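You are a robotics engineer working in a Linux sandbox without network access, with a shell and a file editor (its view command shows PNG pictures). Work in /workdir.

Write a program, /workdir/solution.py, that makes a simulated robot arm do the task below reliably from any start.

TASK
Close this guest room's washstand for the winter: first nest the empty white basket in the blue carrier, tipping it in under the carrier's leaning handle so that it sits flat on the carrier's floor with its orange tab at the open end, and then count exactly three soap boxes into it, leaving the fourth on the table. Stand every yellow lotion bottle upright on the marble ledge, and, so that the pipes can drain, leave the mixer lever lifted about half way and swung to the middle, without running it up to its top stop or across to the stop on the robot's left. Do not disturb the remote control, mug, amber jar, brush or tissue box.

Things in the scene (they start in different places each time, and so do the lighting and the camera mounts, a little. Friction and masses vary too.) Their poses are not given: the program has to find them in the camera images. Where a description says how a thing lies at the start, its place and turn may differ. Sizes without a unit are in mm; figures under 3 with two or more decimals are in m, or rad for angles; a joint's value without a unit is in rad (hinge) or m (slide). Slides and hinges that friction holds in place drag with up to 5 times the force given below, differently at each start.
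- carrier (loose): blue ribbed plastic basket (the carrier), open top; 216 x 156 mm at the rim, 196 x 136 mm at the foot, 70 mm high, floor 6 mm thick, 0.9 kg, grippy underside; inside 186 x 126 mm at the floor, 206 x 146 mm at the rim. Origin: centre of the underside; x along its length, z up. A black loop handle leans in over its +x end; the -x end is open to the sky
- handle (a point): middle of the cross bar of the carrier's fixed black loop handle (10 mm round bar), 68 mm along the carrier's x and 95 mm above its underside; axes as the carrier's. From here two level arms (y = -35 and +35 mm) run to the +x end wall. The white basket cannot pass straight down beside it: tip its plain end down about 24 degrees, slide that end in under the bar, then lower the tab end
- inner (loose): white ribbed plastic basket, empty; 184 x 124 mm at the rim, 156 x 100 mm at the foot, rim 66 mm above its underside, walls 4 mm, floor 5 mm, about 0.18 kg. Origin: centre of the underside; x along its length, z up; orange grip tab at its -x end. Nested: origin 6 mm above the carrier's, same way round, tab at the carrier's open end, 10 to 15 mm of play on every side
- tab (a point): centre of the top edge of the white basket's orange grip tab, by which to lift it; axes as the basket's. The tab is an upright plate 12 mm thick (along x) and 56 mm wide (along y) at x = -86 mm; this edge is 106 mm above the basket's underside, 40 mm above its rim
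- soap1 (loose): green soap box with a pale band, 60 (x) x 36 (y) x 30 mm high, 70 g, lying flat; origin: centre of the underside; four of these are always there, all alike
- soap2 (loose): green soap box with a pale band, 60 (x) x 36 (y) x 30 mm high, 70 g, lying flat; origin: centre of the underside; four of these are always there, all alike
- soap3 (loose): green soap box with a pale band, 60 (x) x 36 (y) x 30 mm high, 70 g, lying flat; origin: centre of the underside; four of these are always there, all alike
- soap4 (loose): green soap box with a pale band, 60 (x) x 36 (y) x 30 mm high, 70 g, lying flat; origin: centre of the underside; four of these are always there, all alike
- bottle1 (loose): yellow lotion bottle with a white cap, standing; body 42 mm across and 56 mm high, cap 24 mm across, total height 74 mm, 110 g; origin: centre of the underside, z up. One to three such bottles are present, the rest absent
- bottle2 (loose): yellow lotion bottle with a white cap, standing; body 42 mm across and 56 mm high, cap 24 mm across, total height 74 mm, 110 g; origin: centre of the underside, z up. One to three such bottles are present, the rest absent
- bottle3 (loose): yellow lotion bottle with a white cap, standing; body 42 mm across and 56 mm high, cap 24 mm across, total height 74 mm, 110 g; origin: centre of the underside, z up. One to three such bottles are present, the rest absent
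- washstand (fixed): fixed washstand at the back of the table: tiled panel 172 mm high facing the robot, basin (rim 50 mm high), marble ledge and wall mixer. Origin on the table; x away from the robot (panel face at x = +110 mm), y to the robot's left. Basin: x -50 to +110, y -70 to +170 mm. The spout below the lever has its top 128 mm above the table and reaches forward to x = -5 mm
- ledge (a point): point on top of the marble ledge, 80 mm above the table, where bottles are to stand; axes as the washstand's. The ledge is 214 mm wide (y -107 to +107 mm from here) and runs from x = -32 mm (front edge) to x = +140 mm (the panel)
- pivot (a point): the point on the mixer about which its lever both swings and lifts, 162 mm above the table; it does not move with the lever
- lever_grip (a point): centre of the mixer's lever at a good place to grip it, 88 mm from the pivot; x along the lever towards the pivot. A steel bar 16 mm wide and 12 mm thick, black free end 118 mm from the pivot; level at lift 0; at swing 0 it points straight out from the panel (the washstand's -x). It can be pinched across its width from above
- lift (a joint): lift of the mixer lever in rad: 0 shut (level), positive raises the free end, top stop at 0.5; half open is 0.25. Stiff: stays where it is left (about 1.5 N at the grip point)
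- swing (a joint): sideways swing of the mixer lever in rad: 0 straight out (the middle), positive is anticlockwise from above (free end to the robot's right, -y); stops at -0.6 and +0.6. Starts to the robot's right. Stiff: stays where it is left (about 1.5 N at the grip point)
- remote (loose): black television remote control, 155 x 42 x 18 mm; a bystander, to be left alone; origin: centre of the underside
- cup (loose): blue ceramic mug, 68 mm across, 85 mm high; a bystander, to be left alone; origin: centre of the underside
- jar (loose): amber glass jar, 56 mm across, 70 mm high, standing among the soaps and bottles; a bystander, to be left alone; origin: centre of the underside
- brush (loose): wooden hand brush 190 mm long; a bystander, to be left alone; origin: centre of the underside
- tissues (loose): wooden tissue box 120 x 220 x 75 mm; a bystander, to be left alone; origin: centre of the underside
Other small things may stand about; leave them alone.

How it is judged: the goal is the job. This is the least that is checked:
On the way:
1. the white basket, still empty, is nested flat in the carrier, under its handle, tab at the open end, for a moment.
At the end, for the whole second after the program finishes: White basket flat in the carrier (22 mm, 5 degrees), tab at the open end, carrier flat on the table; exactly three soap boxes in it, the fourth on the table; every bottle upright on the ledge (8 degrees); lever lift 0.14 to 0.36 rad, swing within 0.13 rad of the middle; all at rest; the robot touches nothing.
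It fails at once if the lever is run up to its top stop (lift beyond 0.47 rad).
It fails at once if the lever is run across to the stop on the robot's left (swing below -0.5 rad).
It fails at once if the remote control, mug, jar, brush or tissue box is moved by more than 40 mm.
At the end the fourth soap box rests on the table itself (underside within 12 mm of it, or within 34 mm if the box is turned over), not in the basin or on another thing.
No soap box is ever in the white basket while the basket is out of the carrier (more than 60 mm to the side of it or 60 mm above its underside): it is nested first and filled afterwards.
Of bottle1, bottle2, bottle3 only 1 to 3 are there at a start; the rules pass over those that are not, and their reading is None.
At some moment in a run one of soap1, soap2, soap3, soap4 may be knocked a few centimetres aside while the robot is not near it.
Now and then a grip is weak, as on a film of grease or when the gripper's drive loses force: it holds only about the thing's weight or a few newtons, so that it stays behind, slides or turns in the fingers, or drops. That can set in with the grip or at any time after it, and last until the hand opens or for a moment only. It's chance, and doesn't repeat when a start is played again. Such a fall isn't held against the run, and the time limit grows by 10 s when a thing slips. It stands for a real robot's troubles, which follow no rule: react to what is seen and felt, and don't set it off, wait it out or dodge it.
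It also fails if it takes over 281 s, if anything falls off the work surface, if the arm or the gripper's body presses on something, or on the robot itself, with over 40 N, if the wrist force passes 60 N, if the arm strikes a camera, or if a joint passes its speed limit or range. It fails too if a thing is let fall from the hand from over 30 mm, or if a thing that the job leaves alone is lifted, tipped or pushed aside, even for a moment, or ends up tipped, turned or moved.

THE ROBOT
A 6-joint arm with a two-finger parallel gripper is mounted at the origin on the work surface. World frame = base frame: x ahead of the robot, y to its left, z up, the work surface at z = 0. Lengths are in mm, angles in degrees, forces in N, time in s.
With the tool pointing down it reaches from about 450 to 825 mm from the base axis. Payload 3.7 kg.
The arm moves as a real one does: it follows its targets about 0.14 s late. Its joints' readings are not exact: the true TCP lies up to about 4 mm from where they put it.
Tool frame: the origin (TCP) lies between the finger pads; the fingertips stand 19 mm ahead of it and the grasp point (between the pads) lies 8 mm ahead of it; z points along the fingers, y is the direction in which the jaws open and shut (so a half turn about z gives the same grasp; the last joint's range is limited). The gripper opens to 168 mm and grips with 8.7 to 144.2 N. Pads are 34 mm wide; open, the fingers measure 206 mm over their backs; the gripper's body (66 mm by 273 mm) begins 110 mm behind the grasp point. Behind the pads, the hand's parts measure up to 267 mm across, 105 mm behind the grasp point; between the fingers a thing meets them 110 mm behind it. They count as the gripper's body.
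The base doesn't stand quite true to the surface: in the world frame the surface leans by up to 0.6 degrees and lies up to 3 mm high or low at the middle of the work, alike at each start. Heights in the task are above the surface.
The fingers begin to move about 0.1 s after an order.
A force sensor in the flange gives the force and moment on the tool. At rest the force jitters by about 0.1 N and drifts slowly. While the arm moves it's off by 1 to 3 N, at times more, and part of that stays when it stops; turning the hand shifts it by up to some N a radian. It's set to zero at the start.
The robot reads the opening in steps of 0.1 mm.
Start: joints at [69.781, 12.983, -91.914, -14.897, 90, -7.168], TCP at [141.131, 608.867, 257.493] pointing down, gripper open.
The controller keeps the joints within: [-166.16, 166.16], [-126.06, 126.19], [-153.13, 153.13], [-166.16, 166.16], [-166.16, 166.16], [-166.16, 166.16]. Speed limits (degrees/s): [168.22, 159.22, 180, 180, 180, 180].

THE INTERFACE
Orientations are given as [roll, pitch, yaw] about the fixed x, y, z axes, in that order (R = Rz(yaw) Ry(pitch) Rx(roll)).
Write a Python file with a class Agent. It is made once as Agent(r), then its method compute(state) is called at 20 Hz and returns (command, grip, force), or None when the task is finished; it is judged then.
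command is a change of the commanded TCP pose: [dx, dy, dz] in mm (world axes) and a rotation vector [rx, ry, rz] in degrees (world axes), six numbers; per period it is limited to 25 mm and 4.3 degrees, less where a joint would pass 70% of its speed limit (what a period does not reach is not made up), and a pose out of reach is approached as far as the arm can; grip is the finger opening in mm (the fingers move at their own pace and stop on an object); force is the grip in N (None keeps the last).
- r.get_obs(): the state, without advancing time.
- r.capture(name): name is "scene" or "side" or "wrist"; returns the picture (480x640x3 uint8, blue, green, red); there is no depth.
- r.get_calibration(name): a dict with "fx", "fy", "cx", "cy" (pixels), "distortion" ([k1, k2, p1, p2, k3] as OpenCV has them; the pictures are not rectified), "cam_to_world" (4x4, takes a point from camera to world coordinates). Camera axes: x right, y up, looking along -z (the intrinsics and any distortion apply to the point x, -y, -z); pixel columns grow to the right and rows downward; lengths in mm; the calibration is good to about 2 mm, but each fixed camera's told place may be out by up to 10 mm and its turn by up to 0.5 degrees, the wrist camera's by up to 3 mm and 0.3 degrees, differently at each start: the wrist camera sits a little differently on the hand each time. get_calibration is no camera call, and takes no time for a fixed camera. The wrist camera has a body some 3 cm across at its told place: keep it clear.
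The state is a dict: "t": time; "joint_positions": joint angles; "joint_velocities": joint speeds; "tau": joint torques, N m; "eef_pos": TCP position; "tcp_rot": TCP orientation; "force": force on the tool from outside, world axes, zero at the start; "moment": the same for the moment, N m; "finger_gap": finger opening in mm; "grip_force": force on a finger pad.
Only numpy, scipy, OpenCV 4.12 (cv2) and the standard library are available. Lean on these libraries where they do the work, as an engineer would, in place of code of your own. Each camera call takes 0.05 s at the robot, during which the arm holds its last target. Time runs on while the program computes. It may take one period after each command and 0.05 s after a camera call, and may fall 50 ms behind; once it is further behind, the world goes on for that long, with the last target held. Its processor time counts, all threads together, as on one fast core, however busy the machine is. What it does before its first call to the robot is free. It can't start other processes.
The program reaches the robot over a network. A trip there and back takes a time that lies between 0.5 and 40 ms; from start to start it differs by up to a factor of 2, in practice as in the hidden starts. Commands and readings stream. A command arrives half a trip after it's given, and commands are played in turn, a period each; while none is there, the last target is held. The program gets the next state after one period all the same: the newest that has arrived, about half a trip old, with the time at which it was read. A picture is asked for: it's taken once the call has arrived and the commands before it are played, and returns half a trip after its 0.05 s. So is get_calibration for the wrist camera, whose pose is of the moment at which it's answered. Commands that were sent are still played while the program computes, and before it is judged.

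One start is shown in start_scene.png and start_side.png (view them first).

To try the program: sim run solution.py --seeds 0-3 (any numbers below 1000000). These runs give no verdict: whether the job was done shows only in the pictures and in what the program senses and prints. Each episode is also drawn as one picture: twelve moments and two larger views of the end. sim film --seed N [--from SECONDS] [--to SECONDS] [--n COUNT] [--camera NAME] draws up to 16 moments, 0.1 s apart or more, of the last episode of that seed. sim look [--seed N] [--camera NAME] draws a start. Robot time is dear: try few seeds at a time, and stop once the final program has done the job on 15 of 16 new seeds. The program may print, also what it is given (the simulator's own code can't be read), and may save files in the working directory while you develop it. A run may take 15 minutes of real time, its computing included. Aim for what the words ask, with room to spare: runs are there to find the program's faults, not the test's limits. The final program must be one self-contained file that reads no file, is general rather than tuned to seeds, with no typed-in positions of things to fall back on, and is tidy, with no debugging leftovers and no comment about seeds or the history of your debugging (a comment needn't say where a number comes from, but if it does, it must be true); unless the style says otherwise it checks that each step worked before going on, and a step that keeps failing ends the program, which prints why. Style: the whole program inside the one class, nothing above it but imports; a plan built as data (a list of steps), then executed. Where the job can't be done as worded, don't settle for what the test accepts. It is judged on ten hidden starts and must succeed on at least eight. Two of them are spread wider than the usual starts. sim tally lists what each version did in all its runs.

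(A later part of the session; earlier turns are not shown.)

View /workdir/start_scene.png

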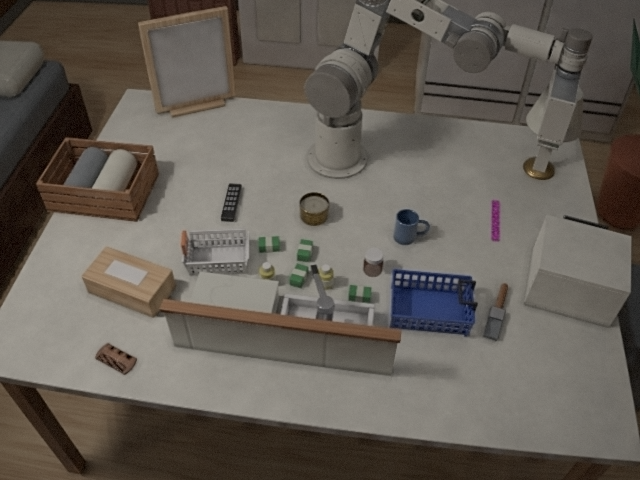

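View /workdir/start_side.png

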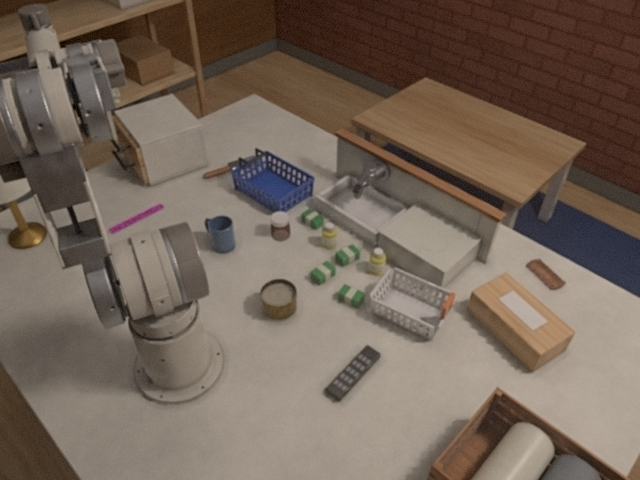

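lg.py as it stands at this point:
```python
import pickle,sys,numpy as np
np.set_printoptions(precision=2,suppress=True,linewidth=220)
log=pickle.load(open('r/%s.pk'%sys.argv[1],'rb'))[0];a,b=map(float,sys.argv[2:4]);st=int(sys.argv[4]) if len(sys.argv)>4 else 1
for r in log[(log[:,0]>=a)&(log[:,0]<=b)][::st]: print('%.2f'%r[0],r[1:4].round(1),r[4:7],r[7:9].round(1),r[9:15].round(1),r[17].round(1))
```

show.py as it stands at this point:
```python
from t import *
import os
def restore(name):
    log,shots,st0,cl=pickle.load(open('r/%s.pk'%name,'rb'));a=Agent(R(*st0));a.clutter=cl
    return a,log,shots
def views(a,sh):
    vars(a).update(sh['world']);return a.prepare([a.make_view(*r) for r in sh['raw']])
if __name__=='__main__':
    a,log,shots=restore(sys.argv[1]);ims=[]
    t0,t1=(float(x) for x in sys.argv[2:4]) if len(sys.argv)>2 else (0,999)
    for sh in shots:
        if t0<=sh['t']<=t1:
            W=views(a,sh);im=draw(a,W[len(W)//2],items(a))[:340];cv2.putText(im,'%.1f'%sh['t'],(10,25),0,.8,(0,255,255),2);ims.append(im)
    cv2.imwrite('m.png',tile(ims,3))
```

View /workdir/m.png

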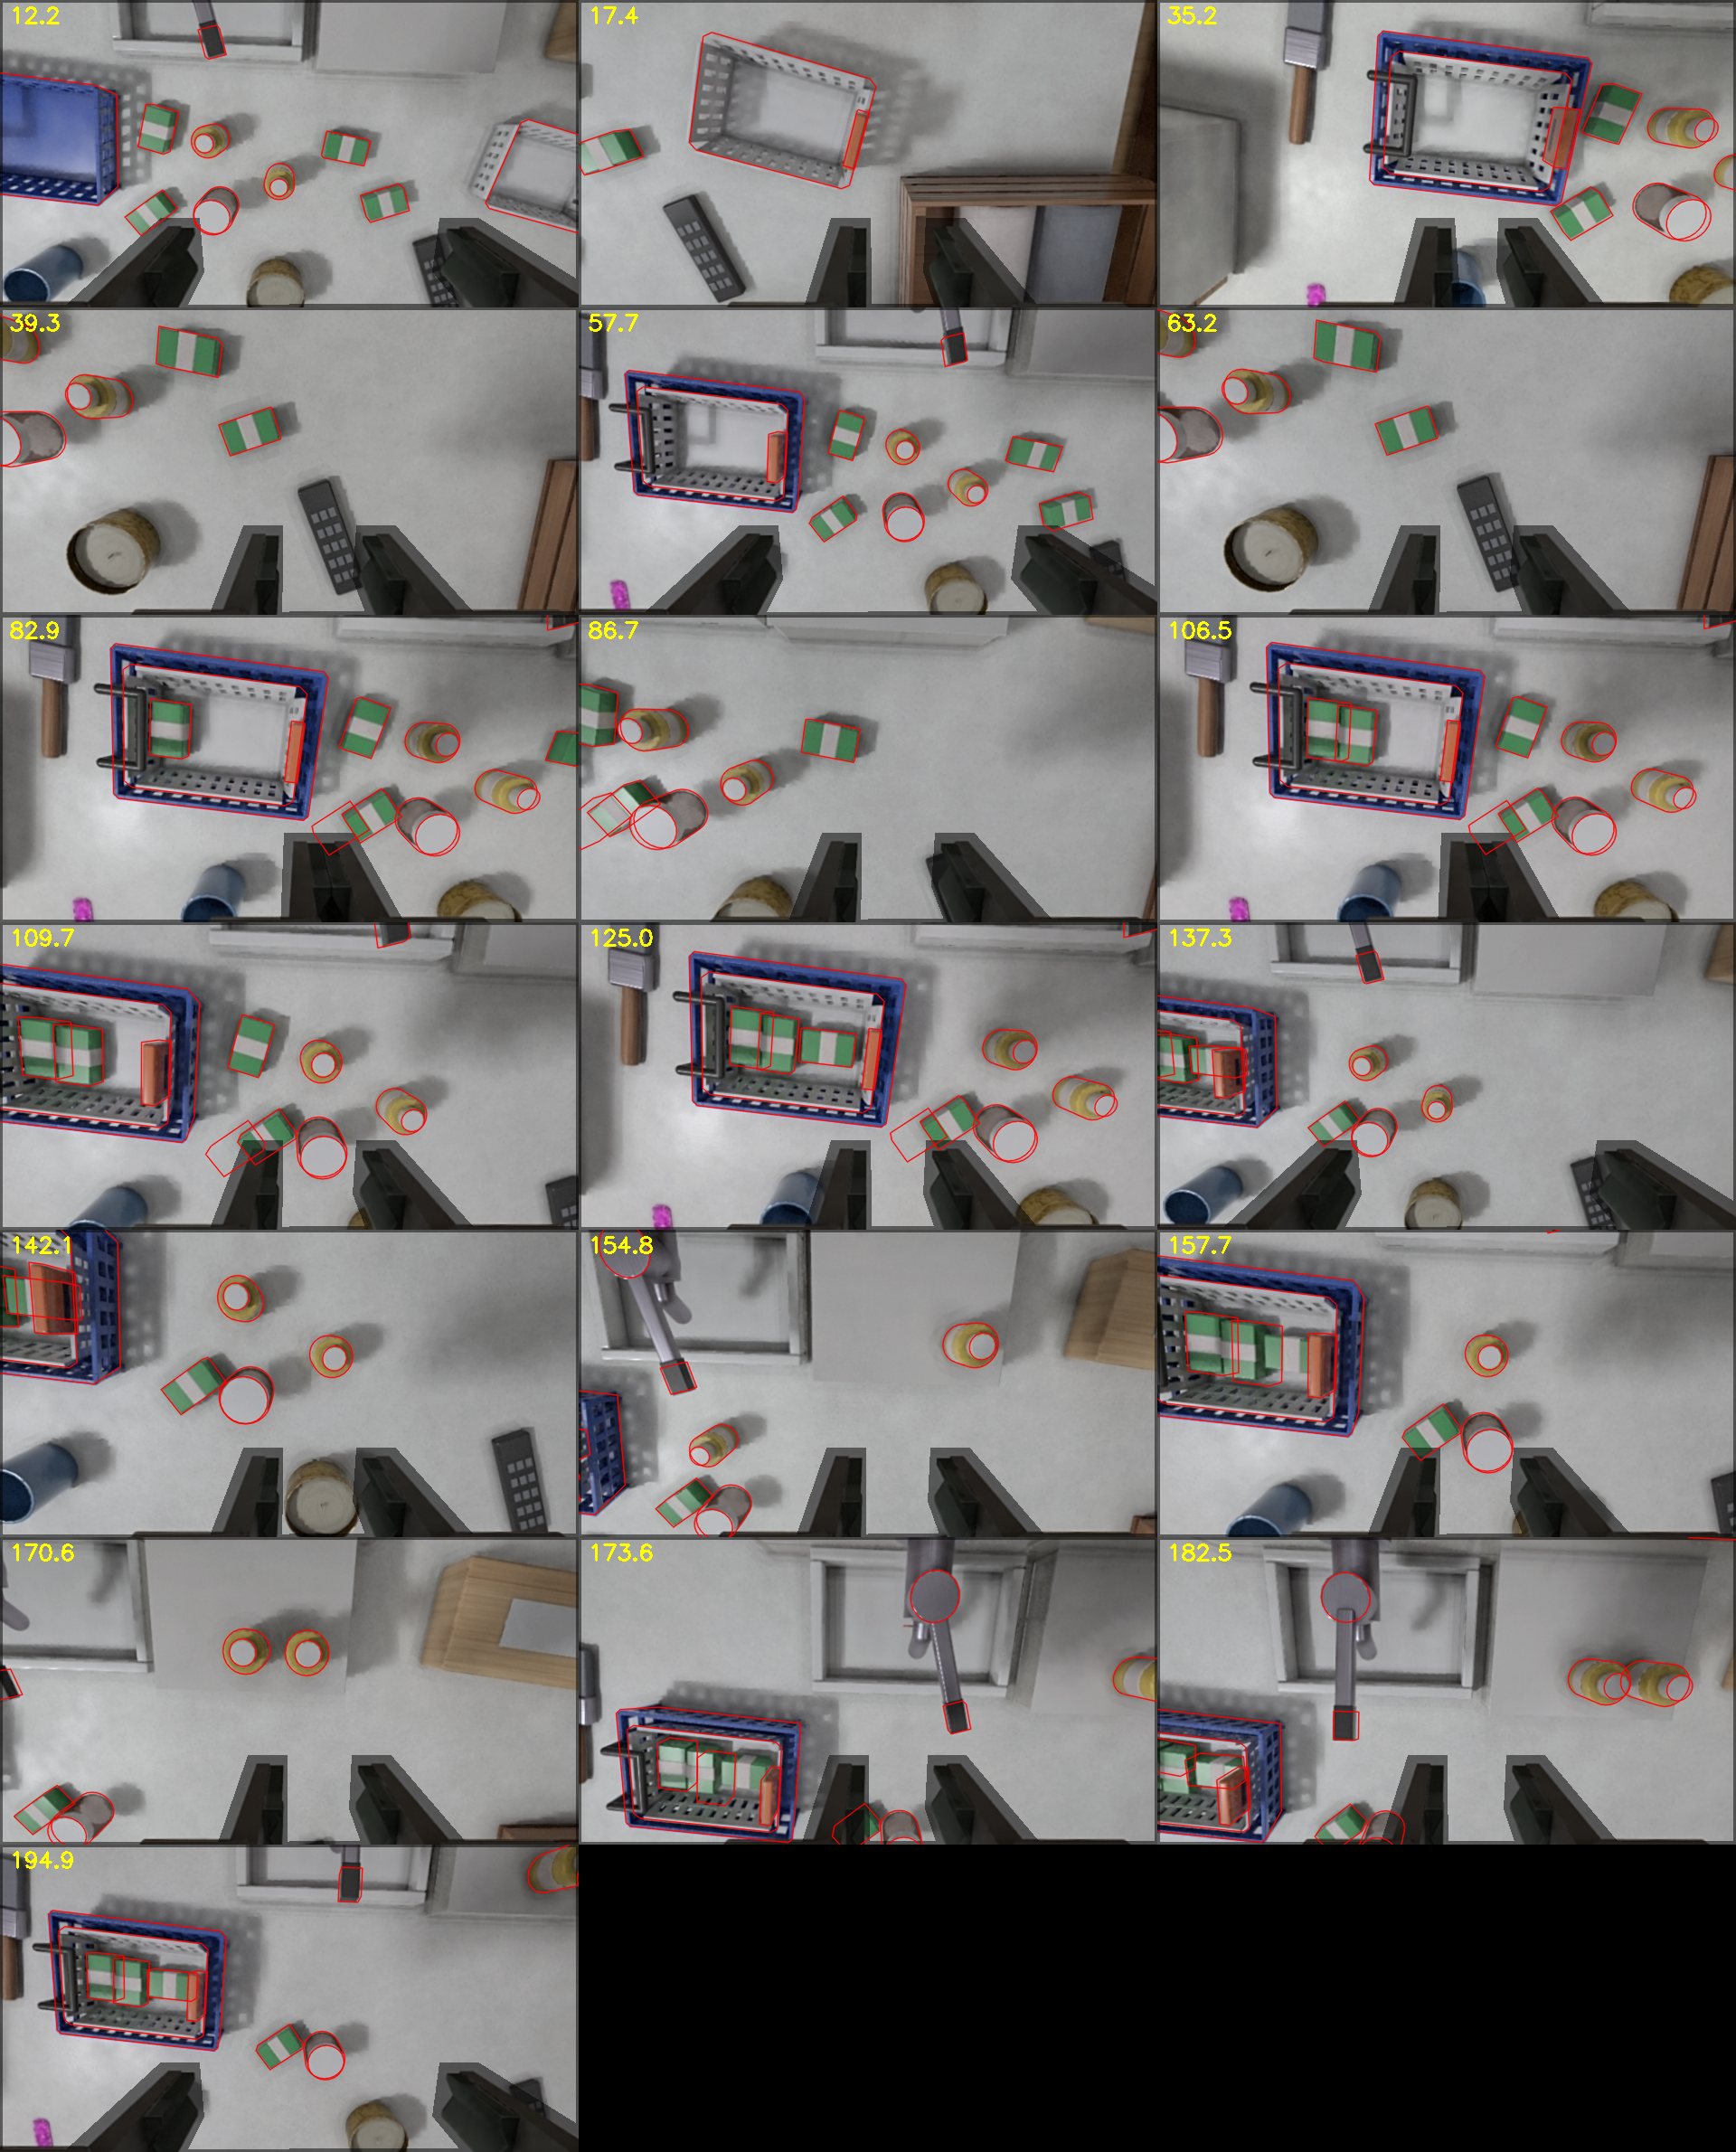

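```bash
cd /workdir; python3 lg.py 669_-9 177.2 179.6 2; python3 lg.py 669_-9 119.9 120.8 1; cat > a.py <<'E'
from show import *
a,log,shots=restore('669_-9');ims=[]
for i in (1,2,6):
    W=views(a,shots[i]);p=a.basket.copy();print(p);p[2]=0 if i==1 else 6
    for parts in (a.models['basket'][:1],a.models['basket'][1:],a.models['basket']):
        print(a.fit(W,parts,p,(5,5,9,0,0,4)),a.fit(W,parts,p,(5,5,9,5,5,4)))
    p=a.fit(W,a.models['basket'],p,(5,5,0,0,0,4))[0]
    for v in W:
        u=(a.project(v,p[:3]+(0,0,60))*3.5).astype(int)
        im=draw(a,v,[(a.models['basket'],p)],3.5);ims.append(im[max(u[1]-320,0):][:640,max(u[0]-470,0):][:,:940])
cv2.imwrite('m.png',tile(ims,2))
E
python3 a.py
```

View /workdir/m.png

```text
177.24 [ 1.9 -0.4  0.4] [-0.03 -0.16 -0.03] [32.8  0. ] [636.   17.7 160.3  -0.   -0.1  14.4] 159.9
177.34 [ 1.8 -0.5  0.4] [-0.01 -0.14 -0.04] [17.6  0.1] [636.1  17.7 160.5  -0.   -0.2  14.4] 159.9
177.44 [-0.6 -0.3  0.4] [ 0.09  0.59 -0.04] [16. 18.] [636.   17.8 160.5  -0.   -0.2  14.4] 159.9
177.54 [-0.8  0.   0.2] [ 0.09  0.59 -0.04] [16. 18.] [636.   17.8 160.5  -0.   -0.2  14.4] 160.1
177.64 [-0.8  0.   0.2] [ 0.12  0.6  -0.03] [16. 18.] [636.   17.8 160.6  -0.   -0.2  14.4] 161.4
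177.74 [13.8  0.3 -8.9] [ 0.2  -3.18  0.13] [16. 18.] [635.8  18.3 161.1   0.1   0.   14.1] 162.9
177.84 [ 13.3  -0.3 -10. ] [ 0.12 -2.97  0.13] [16. 18.] [635.5  19.7 162.6   0.1   0.8  13.2] 164.5
177.94 [11.3 -0.9 -8.8] [-0.04 -2.61  0.11] [16. 18.] [635.2  21.3 164.    0.1   1.7  12.1] 166.0
178.04 [11.  -2.3 -9.1] [-0.07 -2.59  0.13] [16. 18.] [634.9  23.  165.4   0.1   2.7  11. ] 167.5
178.14 [11.2 -0.7 -9.3] [-0.06 -2.81  0.13] [16. 18.] [634.7  24.8 167.    0.1   3.7   9.8] 169.1
178.24 [ 11.1  -0.6 -10.2] [-0.05 -3.03  0.15] [16. 18.] [634.5  26.5 168.5   0.1   4.7   8.7] 170.6
178.34 [ 11.8  -1.5 -10.5] [-0.02 -3.22  0.16] [16. 18.] [634.4  28.3 170.    0.1   5.7   7.5] 172.1
178.44 [ 12.9  -1.9 -10.7] [-0.03 -3.46  0.17] [16. 18.] [634.4  30.1 171.6   0.1   6.7   6.4] 173.7
178.54 [ 13.1  -0.6 -11.3] [ 0.06 -3.69  0.19] [16. 18.] [634.4  31.8 173.1   0.1   7.7   5.2] 175.2
178.64 [ 14.1  -0.4 -11.5] [ 0.34 -3.89  0.27] [16. 18.] [634.5  33.5 174.6   0.    8.7   4.1] 176.7
178.74 [ 14.1  -1.5 -11.2] [ 0.28 -4.12  0.25] [16. 18.] [634.7  35.2 176.1   0.    9.7   2.9] 178.2
178.84 [ 15.3  -0.8 -11.9] [ 0.27 -4.27  0.25] [16. 18.] [634.9  37.  177.6   0.   10.7   1.8] 179.7
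178.94 [ 15.1   0.  -12.6] [ 0.27 -4.47  0.24] [16. 18.] [635.2  38.7 179.1   0.   11.7   0.6] 181.2
179.04 [ 15.3  -1.6 -12.1] [ 0.23 -4.55  0.27] [16. 18.] [635.5  40.4 180.6   0.   12.7  -0.5] 181.8
179.14 [10.2 -0.5 -9. ] [ 0.26 -3.3   0.25] [16. 18.] [635.9  41.9 181.8   0.   13.6  -1.5] 181.8
179.24 [ 6.7 -0.8 -4.6] [ 0.28 -2.5   0.23] [16. 18.] [636.   42.6 181.9   0.   14.1  -2. ] 181.8
179.34 [12.4 -0.8 -8.6] [ 0.21 -4.    0.24] [16. 18.] [636.   42.8 182.3   0.   14.2  -2.1] 181.8
179.44 [ 3.  -1.  -0.3] [-0.1  -0.89 -0.07] [22.3  0. ] [635.3  42.8 182.2  -0.   14.3  -2.2] 181.8
179.54 [ 3.3 -1.3 -0.7] [-0.12 -0.91 -0.08] [36.7  0. ] [635.3  42.8 182.4  -0.   14.3  -2.2] 181.8
119.92 [ 1.4 -3.5 -0.6] [-0.24 -0.11 -0.16] [35.9 35. ] [514.1 263.4  40.2   0.1   0.1 -97. ] 36.8
119.97 [ 1.6 -3.5 -0.6] [-0.26 -0.1  -0.15] [35.9 35. ] [514.3 263.5  40.4   0.1   0.1 -97. ] 36.0
120.02 [ 1.2 -3.9 -0.2] [-0.25 -0.12 -0.16] [35.9 35. ] [514.7 263.7  40.5   0.2   0.1 -97. ] 35.3
120.07 [ 1.7 -4.  -0.6] [-0.24 -0.12 -0.16] [35.9 35. ] [514.9 263.7  40.2   0.2   0.2 -97. ] 34.5
120.12 [ 1.3 -3.9 -0.3] [-0.25 -0.13 -0.16] [35.9 35. ] [514.9 263.7  39.3   0.2   0.2 -97. ] 33.8
120.17 [ 0.8 -3.9 -0.9] [-0.23 -0.11 -0.15] [35.9 35. ] [514.6 263.6  38.2   0.2   0.1 -97. ] 33.0
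120.22 [ 1.3 -3.5 -0.8] [-0.24 -0.09 -0.15] [35.9 35. ] [514.3 263.5  37.    0.1   0.1 -97. ] 32.3
120.27 [ 1.4 -4.  -1.1] [-0.25 -0.12 -0.16] [35.9 35. ] [514.2 263.5  35.9   0.1   0.1 -97. ] 31.5
120.32 [ 1.6 -4.  -0.9] [-0.24 -0.11 -0.15] [35.9 35. ] [514.1 263.4  35.    0.1   0.1 -97. ] 30.8
120.37 [-2.2 -4.6 13.5] [-0.85  0.96 -0.21] [35.9 35. ] [514.4 263.5  34.5   0.1   0.1 -97. ] 34.5
120.42 [-3.1 -4.7 18.7] [-1.11  1.3  -0.23] [35.9 35. ] [515.1 263.6  34.5   0.3   0.1 -97. ] 34.5
120.47 [-3.4 -4.6 21.3] [-1.16  1.52 -0.22] [35.9 35. ] [515.5 263.7  34.4   0.3   0.1 -97. ] 34.5
120.52 [-0.9 -5.3 10.8] [-1.1   0.68 -0.18] [35.9 35. ] [515.5 263.6  34.5   0.3   0.1 -97. ] 34.5
120.57 [ 0.6 -2.9 -0.2] [-0.2  -0.02 -0.15] [37.  0.] [515.2 263.6  34.8   0.3   0.1 -97. ] 34.5
120.62 [ 1.1 -3.8  0.1] [-0.26 -0.08 -0.15] [41.2  0. ] [515.1 263.5  35.1   0.3   0.1 -97.1] 34.5
120.67 [ 0.7 -3.7  0.2] [-0.24 -0.09 -0.15] [43.1  0. ] [515.1 263.6  35.3   0.3   0.1 -97.1] 34.5
120.72 [ 1.  -3.9  0.1] [-0.25 -0.09 -0.14] [43.7  0. ] [515.  263.7  35.4   0.3   0.1 -97.1] 34.5
120.77 [ 1.1 -3.4 -0.2] [-0.24 -0.09 -0.14] [43.9  0. ] [514.9 263.7  35.5   0.3   0.1 -97.1] 34.5
[ 461.5 -430.2   -9.8    0.     0.    74.6]
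(array([ 460.4, -429.8,   -7. ,    0. ,    0. ,   74.5]), 0.7037037037037037) (array([ 454.7, -432. ,  -10. ,    2.8,    2. ,   74.3]), 0.7476635514018691)
(array([ 462. , -428.3,  -11.6,    0. ,    0. ,   74.8]), 0.690625) (array([ 465.9, -430.6,   -9.2,   -4.5,   -0.8,   74.9]), 0.696875)
(array([ 461.5, -430.2,   -9.9,    0. ,    0. ,   74.6]), 0.6612149532710281) (array([ 464.8, -430.7,   -9.2,   -3.4,   -0.2,   75. ]), 0.6573426573426573)
[518.1 296.7   6.4   0.    0.   83. ]
(array([517.7, 296.4,  -1.4,   0. ,   0. ,  82.8]), 0.6548672566371682) (array([515.6, 297.2,  -0.1,   2. ,  -0.1,  82.5]), 0.6607142857142857)
(array([518.1, 296.6,   6.8,   0. ,   0. ,  83. ]), 0.8375) (array([518.8, 297.7,   7.1,  -0.6,  -1.5,  83. ]), 0.85)
(array([518.1, 296.7,   6.4,   0. ,   0. ,  83. ]), 0.7241379310344828) (array([517.6, 296.6,   6.3,   0.5,   0.1,  83. ]), 0.7448275862068966)
[518.1 298.2   6.2   0.    0.   83. ]
(array([518.2, 297.8,  -1.5,   0. ,   0. ,  82.6]), 0.6339285714285714) (array([520.8, 298.6,   0.1,  -1.5,  -0.4,  83. ]), 0.6517857142857143)
(array([518.1, 298.1,   6.7,   0. ,   0. ,  83. ]), 0.85625) (array([518.8, 298.8,   6.8,  -0.6,  -1.1,  83. ]), 0.88125)
(array([518.1, 298.2,   6.2,   0. ,   0. ,  83. ]), 0.7339449541284404) (array([518.2, 298. ,   6.2,  -0.1,   0.2,  83. ]), 0.7293577981651376)
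```

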